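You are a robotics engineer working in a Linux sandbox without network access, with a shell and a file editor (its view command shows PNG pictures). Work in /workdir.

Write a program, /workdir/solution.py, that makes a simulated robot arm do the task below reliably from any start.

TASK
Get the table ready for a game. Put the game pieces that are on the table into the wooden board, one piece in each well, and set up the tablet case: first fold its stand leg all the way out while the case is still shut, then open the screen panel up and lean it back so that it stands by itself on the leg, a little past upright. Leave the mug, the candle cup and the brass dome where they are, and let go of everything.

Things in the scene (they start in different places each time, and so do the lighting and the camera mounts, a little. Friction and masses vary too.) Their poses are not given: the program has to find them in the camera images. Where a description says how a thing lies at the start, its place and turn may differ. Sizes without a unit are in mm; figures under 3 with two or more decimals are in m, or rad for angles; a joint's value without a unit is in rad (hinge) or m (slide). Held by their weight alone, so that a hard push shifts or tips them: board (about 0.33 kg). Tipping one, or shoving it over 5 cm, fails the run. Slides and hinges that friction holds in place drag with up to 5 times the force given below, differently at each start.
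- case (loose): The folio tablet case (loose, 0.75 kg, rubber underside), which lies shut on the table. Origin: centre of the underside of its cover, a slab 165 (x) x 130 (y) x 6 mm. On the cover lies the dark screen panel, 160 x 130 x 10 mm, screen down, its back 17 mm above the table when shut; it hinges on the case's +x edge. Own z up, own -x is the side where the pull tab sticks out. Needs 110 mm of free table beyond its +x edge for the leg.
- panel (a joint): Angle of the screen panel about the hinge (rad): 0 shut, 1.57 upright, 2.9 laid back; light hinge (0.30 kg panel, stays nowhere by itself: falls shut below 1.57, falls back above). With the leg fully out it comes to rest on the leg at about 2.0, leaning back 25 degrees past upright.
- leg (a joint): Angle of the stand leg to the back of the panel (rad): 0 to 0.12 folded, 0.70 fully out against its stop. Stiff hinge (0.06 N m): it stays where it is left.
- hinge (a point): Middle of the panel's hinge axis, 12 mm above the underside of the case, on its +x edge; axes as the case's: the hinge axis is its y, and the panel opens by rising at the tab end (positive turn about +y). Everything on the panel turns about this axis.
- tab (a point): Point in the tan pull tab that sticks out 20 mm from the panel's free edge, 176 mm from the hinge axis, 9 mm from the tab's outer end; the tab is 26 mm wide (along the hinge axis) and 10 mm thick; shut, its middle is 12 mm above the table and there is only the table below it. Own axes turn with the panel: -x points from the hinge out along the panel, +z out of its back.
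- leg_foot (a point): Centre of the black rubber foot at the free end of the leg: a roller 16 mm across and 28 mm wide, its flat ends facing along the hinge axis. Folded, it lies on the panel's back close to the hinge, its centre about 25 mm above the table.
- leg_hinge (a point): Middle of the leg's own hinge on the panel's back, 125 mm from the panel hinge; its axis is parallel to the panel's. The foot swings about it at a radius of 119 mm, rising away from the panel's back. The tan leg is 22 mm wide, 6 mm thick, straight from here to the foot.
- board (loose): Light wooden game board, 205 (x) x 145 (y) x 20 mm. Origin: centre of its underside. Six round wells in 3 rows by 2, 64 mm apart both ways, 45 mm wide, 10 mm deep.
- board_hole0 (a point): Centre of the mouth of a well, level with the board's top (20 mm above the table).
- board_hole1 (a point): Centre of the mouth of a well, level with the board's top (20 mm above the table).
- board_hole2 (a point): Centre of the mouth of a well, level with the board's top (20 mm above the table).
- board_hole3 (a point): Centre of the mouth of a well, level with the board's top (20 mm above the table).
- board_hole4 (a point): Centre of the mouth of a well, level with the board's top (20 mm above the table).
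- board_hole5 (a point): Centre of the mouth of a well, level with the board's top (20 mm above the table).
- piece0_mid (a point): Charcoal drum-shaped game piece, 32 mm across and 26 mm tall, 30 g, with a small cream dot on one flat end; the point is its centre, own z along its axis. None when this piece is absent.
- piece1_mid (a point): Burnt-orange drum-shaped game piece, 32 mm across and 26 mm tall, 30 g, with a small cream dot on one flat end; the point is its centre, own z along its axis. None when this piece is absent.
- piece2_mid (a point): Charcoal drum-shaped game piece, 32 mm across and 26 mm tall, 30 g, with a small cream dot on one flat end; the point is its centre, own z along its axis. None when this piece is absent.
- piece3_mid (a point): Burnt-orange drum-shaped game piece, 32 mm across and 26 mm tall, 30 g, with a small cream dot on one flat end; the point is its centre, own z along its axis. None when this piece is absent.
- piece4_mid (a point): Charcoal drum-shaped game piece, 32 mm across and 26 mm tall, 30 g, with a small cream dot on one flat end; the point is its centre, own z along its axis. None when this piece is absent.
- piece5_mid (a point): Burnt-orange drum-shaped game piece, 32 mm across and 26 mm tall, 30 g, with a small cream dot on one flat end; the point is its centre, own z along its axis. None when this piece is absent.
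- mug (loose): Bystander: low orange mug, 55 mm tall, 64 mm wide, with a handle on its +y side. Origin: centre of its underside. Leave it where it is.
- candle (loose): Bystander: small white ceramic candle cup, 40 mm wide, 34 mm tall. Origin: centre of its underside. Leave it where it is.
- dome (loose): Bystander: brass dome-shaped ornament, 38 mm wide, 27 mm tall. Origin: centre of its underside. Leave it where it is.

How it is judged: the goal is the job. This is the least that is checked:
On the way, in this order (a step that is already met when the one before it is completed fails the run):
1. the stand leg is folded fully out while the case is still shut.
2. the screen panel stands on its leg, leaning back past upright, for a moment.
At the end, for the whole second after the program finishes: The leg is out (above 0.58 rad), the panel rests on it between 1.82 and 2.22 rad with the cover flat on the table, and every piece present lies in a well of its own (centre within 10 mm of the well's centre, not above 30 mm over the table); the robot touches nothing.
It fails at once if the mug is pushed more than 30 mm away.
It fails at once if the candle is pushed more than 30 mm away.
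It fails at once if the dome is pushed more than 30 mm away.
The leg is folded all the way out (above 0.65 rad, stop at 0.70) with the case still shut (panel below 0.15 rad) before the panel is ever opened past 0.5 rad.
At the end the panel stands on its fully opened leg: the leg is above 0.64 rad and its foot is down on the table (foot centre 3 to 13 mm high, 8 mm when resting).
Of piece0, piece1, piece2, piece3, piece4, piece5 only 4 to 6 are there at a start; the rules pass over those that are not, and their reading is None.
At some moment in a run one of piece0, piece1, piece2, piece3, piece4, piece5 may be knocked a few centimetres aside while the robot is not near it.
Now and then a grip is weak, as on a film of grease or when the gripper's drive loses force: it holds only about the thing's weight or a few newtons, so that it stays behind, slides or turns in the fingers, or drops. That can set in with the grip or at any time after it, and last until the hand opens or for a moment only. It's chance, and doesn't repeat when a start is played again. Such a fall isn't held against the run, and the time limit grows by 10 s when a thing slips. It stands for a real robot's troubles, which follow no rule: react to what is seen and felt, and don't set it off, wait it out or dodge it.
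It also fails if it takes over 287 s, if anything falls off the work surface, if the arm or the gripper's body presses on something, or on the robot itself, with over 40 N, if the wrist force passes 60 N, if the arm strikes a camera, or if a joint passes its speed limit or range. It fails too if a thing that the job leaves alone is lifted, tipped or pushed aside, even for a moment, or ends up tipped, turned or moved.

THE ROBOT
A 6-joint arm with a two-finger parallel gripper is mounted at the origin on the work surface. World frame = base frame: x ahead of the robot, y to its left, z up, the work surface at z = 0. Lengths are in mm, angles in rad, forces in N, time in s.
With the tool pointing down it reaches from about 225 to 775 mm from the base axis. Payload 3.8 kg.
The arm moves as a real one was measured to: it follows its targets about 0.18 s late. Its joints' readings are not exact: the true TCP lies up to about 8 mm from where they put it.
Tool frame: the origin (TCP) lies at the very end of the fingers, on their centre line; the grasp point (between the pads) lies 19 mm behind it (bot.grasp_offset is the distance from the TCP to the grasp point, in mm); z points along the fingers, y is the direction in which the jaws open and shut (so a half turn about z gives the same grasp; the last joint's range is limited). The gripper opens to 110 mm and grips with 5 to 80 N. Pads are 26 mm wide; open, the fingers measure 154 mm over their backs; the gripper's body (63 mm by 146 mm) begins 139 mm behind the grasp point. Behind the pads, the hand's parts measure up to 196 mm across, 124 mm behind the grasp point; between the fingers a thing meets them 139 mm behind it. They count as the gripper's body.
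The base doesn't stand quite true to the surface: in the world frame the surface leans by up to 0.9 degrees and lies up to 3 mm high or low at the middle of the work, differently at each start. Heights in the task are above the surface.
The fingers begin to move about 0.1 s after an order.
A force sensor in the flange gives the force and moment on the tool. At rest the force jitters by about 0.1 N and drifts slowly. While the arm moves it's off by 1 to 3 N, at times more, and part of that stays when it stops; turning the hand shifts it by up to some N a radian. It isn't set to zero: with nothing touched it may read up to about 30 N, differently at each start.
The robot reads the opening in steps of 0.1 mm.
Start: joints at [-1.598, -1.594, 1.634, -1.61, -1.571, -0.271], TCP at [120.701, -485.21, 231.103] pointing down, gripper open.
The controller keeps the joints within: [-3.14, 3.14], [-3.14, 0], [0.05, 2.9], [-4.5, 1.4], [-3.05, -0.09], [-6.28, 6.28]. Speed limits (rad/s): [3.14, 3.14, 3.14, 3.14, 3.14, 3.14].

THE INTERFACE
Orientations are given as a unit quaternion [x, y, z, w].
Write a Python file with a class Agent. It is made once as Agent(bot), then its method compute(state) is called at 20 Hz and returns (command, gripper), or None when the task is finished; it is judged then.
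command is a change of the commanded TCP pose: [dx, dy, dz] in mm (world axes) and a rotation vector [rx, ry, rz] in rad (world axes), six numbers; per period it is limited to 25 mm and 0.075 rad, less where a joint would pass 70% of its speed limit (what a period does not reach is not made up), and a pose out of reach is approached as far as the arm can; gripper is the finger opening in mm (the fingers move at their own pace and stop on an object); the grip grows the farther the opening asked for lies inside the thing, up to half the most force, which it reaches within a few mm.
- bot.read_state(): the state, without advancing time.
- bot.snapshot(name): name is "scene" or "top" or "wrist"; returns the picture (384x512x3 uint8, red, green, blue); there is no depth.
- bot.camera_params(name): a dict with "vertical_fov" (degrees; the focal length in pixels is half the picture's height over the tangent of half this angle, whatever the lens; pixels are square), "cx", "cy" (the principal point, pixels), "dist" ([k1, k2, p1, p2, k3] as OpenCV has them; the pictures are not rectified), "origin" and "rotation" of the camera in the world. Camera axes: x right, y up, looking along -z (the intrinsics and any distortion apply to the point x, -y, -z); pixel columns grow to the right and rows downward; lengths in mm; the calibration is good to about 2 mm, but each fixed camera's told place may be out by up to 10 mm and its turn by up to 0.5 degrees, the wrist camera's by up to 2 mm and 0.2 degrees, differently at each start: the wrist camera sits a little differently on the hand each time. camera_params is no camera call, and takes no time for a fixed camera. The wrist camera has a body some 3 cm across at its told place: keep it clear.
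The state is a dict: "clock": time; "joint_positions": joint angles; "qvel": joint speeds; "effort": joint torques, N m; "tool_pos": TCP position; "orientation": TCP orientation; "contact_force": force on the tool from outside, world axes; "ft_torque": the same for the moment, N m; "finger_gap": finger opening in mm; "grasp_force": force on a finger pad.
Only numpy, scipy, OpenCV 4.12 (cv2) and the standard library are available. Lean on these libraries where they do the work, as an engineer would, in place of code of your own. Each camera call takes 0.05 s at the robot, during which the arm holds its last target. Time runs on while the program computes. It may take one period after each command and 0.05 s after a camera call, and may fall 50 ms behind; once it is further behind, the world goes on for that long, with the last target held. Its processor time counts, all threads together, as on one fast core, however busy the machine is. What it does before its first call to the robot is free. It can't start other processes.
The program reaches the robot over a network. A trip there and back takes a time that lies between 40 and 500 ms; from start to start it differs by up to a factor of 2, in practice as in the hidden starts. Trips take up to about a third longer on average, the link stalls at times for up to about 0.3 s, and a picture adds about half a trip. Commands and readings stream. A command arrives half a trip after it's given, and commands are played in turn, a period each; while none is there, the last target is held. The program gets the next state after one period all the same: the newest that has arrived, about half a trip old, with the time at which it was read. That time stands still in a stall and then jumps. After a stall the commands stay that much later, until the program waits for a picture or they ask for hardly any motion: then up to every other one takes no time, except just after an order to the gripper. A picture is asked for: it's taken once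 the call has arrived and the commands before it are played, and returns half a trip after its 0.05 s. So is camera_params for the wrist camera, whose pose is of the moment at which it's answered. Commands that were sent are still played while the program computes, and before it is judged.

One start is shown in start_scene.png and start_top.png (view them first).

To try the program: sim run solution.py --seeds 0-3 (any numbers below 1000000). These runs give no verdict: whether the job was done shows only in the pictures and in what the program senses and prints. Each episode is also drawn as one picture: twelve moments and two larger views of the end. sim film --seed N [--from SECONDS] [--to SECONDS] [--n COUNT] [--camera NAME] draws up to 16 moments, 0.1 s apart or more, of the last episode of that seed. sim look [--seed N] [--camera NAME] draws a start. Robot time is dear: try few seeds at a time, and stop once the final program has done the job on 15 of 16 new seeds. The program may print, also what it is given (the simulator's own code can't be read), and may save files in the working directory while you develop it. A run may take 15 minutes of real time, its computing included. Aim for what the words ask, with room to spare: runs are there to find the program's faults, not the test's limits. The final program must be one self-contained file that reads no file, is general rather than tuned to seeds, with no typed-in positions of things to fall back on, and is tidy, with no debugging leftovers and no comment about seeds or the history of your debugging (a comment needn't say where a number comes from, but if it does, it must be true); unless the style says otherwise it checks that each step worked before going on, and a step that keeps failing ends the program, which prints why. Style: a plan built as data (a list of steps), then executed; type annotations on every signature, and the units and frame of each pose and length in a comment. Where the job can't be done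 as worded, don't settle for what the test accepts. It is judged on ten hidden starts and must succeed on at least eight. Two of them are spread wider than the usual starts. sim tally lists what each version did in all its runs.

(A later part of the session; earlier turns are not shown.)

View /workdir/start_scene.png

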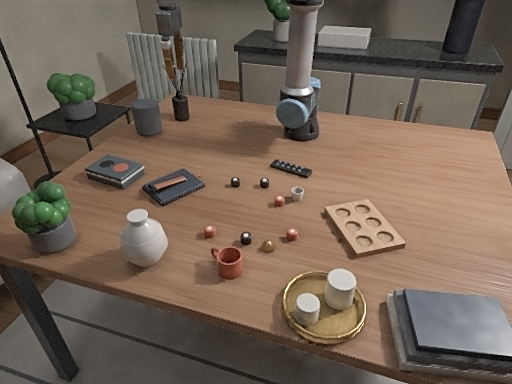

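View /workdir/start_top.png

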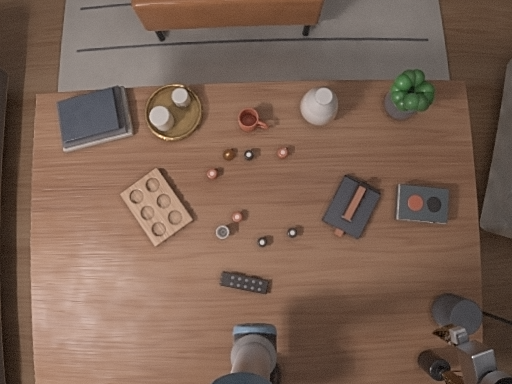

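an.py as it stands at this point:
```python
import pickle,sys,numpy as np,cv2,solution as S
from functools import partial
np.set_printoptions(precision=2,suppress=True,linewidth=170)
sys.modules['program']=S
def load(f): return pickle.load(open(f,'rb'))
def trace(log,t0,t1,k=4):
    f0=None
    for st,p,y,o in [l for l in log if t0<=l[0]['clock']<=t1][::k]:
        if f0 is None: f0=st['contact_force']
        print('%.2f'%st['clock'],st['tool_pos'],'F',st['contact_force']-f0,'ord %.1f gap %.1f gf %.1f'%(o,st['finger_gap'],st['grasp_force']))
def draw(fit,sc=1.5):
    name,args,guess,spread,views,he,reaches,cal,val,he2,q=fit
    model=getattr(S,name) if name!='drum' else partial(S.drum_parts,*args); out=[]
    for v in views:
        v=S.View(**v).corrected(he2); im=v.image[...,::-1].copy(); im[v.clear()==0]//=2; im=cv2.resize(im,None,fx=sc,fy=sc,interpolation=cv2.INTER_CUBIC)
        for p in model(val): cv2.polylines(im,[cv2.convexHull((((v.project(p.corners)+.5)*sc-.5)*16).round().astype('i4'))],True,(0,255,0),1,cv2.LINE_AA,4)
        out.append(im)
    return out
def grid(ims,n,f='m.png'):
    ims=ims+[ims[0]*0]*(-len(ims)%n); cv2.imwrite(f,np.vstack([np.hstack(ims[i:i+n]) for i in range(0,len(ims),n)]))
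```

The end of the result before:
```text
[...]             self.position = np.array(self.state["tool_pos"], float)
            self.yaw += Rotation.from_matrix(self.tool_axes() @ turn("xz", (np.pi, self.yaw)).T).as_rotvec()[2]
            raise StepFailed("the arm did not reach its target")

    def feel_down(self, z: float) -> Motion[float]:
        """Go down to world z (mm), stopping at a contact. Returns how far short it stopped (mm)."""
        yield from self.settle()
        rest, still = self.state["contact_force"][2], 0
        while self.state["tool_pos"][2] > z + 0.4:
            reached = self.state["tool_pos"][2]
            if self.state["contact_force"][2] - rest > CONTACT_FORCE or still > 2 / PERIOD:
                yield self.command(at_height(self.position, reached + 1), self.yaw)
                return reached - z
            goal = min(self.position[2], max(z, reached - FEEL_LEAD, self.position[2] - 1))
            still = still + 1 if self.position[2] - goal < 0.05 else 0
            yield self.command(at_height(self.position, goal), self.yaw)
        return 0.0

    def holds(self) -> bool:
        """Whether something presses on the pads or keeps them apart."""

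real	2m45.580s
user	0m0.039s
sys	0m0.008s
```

```bash
cd /workdir; python3 -c "
from an import *
for f,t in (('416_74',72.2),('412_-80',77.5),('494_-20',57.7),('494_-20',90.6),('388_-178',111.1)):
    log,fits,views=load('data/run_%s.pkl'%f); print(f); trace(log,t-1.7,t+.3,3)
np.set_printoptions(precision=3)
for f in ('416_74','412_-80','494_-20','388_-178'):
    log,fits,views=load('data/run_%s.pkl'%f); print([round(float(x[8][6]),3) for x in fits if x[0]=='case_parts'])
"
```

```text
416_74
70.53 [473.78 -35.75  22.58] F [0. 0. 0.] ord 46.0 gap 46.0 gf 0.0
70.67 [473.82 -35.77  21.08] F [-0.04  0.43  0.32] ord 46.0 gap 46.0 gf 0.0
70.83 [473.81 -35.77  19.47] F [ 0.15  0.38 -0.17] ord 46.0 gap 46.0 gf 0.0
70.97 [473.8  -35.77  18.05] F [ 0.44  0.2  -0.21] ord 46.0 gap 46.0 gf 0.0
71.12 [473.78 -35.76  16.48] F [-0.11 -0.17 -0.11] ord 46.0 gap 46.0 gf 0.0
71.28 [473.8  -35.78  14.94] F [-0.03 -0.59 -0.2 ] ord 46.0 gap 46.0 gf 0.0
71.43 [473.76 -35.75  13.48] F [-0.4   0.32 -0.59] ord 46.0 gap 46.0 gf 0.0
71.58 [473.75 -35.73  12.83] F [-0.09 -0.38 -0.02] ord 19.0 gap 46.0 gf 0.0
71.72 [473.77 -35.73  12.72] F [-0.22 -0.13 -0.02] ord 19.0 gap 44.4 gf 0.0
71.88 [473.81 -35.76  12.71] F [0.05 0.01 0.17] ord 19.0 gap 28.2 gf 40.0
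72.03 [473.81 -35.73  12.72] F [ 0.13 -0.27  0.14] ord 19.0 gap 28.7 gf 9.0
72.18 [473.81 -35.79  12.7 ] F [ 0.3  -0.08  0.08] ord 19.0 gap 31.3 gf 0.7
72.33 [473.8  -35.78  12.71] F [ 0.22 -0.13  0.05] ord 46.0 gap 31.3 gf 0.7
72.47 [473.77 -35.73  12.67] F [ 0.03 -0.28  0.03] ord 46.0 gap 41.1 gf 0.0
412_-80
75.80 [657.19  18.98  18.14] F [0. 0. 0.] ord 46.0 gap 46.0 gf 0.0
75.95 [657.21  18.99  16.95] F [-0.55  0.49 -0.28] ord 46.0 gap 46.0 gf 0.0
76.10 [657.19  18.96  15.5 ] F [-0.31 -0.33 -0.57] ord 46.0 gap 46.0 gf 0.0
76.25 [657.22  18.97  14.21] F [-1.06 -0.26 -0.57] ord 46.0 gap 46.0 gf 0.0
76.37 [657.2   18.98  13.25] F [-0.45  0.29  0.32] ord 46.0 gap 46.0 gf 0.0
76.53 [657.21  18.99  11.7 ] F [ 0.37  0.08 -1.06] ord 46.0 gap 46.0 gf 0.0
76.68 [657.2   18.96  10.67] F [-0.18  0.27 -0.7 ] ord 19.0 gap 46.0 gf 0.0
76.85 [657.16  18.98  10.33] F [-0.08  0.13 -0.64] ord 19.0 gap 46.0 gf 0.0
76.86 [657.21  18.98  10.38] F [-0.03  0.14 -0.98] ord 19.0 gap 46.0 gf 0.0
77.14 [657.21  18.97  10.33] F [-0.16  0.05 -0.86] ord 19.0 gap 28.2 gf 40.0
77.28 [657.19  18.98  10.31] F [ 0.15  0.35 -0.9 ] ord 19.0 gap 29.3 gf 6.7
77.45 [657.19  18.98  10.31] F [ 0.02  0.1  -0.85] ord 19.0 gap 31.5 gf 0.6
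77.58 [657.21  18.99  10.33] F [-0.24  0.39 -1.01] ord 46.0 gap 31.5 gf 0.6
77.76 [657.18  19.01  10.27] F [-0.11  0.13 -1.19] ord 46.0 gap 31.5 gf 0.6
494_-20
56.01 [493.34 -25.74  17.88] F [0. 0. 0.] ord 46.0 gap 46.0 gf 0.0
56.15 [493.31 -25.75  16.31] F [ 0.08  0.08 -0.33] ord 46.0 gap 46.0 gf 0.0
56.31 [493.32 -25.75  14.59] F [ 0.95 -0.45 -0.75] ord 46.0 gap 46.0 gf 0.0
56.45 [493.32 -25.73  13.02] F [ 0.86 -0.36 -0.09] ord 46.0 gap 46.0 gf 0.0
56.60 [493.31 -25.73  11.34] F [-0.29  0.03 -0.54] ord 46.0 gap 46.0 gf 0.0
56.76 [493.31 -25.77   9.68] F [ 0.66 -0.07 -0.38] ord 46.0 gap 46.0 gf 0.0
56.90 [493.3  -25.73   8.33] F [ 0.52 -0.6  -0.32] ord 46.0 gap 46.0 gf 0.0
57.05 [493.29 -25.74   7.82] F [ 0.67 -0.08 -0.07] ord 19.0 gap 46.0 gf 0.0
57.21 [493.28 -25.7    7.7 ] F [ 0.66 -0.09  0.16] ord 19.0 gap 34.4 gf 0.0
57.35 [493.31 -25.72   7.71] F [ 0.37 -0.47  0.17] ord 19.0 gap 28.3 gf 40.0
57.50 [493.32 -25.74   7.73] F [ 0.37 -0.18  0.25] ord 19.0 gap 28.3 gf 40.0
57.66 [493.31 -25.74   7.69] F [ 0.68 -0.25 -0.05] ord 46.0 gap 30.2 gf 3.4
57.81 [493.3  -25.71   7.67] F [ 0.38 -0.19 -0.2 ] ord 46.0 gap 30.7 gf 2.3
57.95 [493.34 -25.74   7.71] F [ 0.4  -0.39 -0.08] ord 46.0 gap 43.4 gf 0.0
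494_-20
88.93 [667.69  13.37  20.59] F [0. 0. 0.] ord 46.0 gap 46.0 gf 0.0
89.08 [667.7   13.37  19.05] F [ 0.33 -0.19  0.23] ord 46.0 gap 46.0 gf 0.0
89.23 [667.72  13.41  17.31] F [0.38 0.21 0.6 ] ord 46.0 gap 46.0 gf 0.0
89.38 [667.69  13.37  15.74] F [0.14 0.63 0.24] ord 46.0 gap 46.0 gf 0.0
89.53 [667.71  13.37  14.04] F [-0.36  0.45  0.36] ord 46.0 gap 46.0 gf 0.0
89.67 [667.69  13.37  12.49] F [0.45 0.69 0.64] ord 46.0 gap 46.0 gf 0.0
89.82 [667.7   13.38  10.94] F [ 0.28  0.41 -1.05] ord 46.0 gap 46.0 gf 0.0
89.98 [667.68  13.37   9.94] F [ 0.63  0.27 -0.39] ord 19.0 gap 46.0 gf 0.0
90.12 [667.69  13.38   9.78] F [ 0.33  0.59 -0.62] ord 19.0 gap 46.0 gf 0.0
90.28 [667.7   13.39   9.75] F [ 0.34  0.64 -0.56] ord 19.0 gap 25.7 gf 40.0
90.43 [667.66  13.36   9.68] F [ 0.5   0.5  -0.74] ord 19.0 gap 29.4 gf 6.6
90.58 [667.67  13.37   9.69] F [ 0.7   0.74 -0.35] ord 19.0 gap 31.2 gf 1.2
90.72 [667.68  13.39   9.71] F [ 0.73  0.86 -0.34] ord 46.0 gap 31.2 gf 1.1
90.88 [667.68  13.34   9.7 ] F [ 0.49  0.44 -0.4 ] ord 46.0 gap 40.1 gf 0.0
388_-178
109.44 [612.44  70.87  17.  ] F [0. 0. 0.] ord 46.0 gap 46.0 gf 0.0
109.59 [612.42  70.89  15.42] F [-0.12 -0.33 -0.35] ord 46.0 gap 46.0 gf 0.0
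109.72 [612.43  70.92  14.1 ] F [-0.73 -0.04 -0.45] ord 46.0 gap 46.0 gf 0.0
109.89 [612.43  70.9   12.42] F [-0.98 -1.24 -0.43] ord 46.0 gap 46.0 gf 0.0
110.03 [612.44  70.92  11.11] F [-0.84 -0.6  -0.55] ord 46.0 gap 46.0 gf 0.0
110.18 [612.47  70.88   9.55] F [-0.32 -0.14 -1.27] ord 46.0 gap 46.0 gf 0.0
110.34 [612.41  70.89   8.42] F [-1.48 -0.27 -0.87] ord 19.0 gap 46.0 gf 0.0
110.48 [612.44  70.88   8.18] F [-1.07 -0.64 -0.9 ] ord 19.0 gap 46.0 gf 0.0
110.62 [612.41  70.88   8.12] F [-1.33 -0.13 -1.21] ord 19.0 gap 34.4 gf 0.0
110.79 [612.42  70.91   8.12] F [-1.31 -0.3  -1.06] ord 19.0 gap 28.4 gf 40.0
110.94 [612.43  70.9    8.11] F [-1.2  -0.29 -1.12] ord 19.0 gap 31.3 gf 1.0
111.09 [612.42  70.91   8.09] F [-0.97 -0.49 -1.15] ord 46.0 gap 31.5 gf 0.7
111.24 [612.41  70.9    8.11] F [-1.07 -0.26 -1.09] ord 46.0 gap 31.5 gf 0.6
111.36 [612.41  70.91   8.11] F [-0.95 -0.25 -0.9 ] ord 46.0 gap 39.1 gf 0.0
[0.12, 0.703, 0.703, 0.702, 0.703, 0.691, 0.696, 0.7]
[0.061, 0.687, 0.687, 0.687, 0.687, 0.708, 0.684, 0.7]
[0.001, 0.699, 0.699, 0.7, 0.7, 0.7, 0.693, 0.7]
[0.095, 0.687, 0.688, 0.687, 0.687, 0.691, 0.672, 0.7]
```

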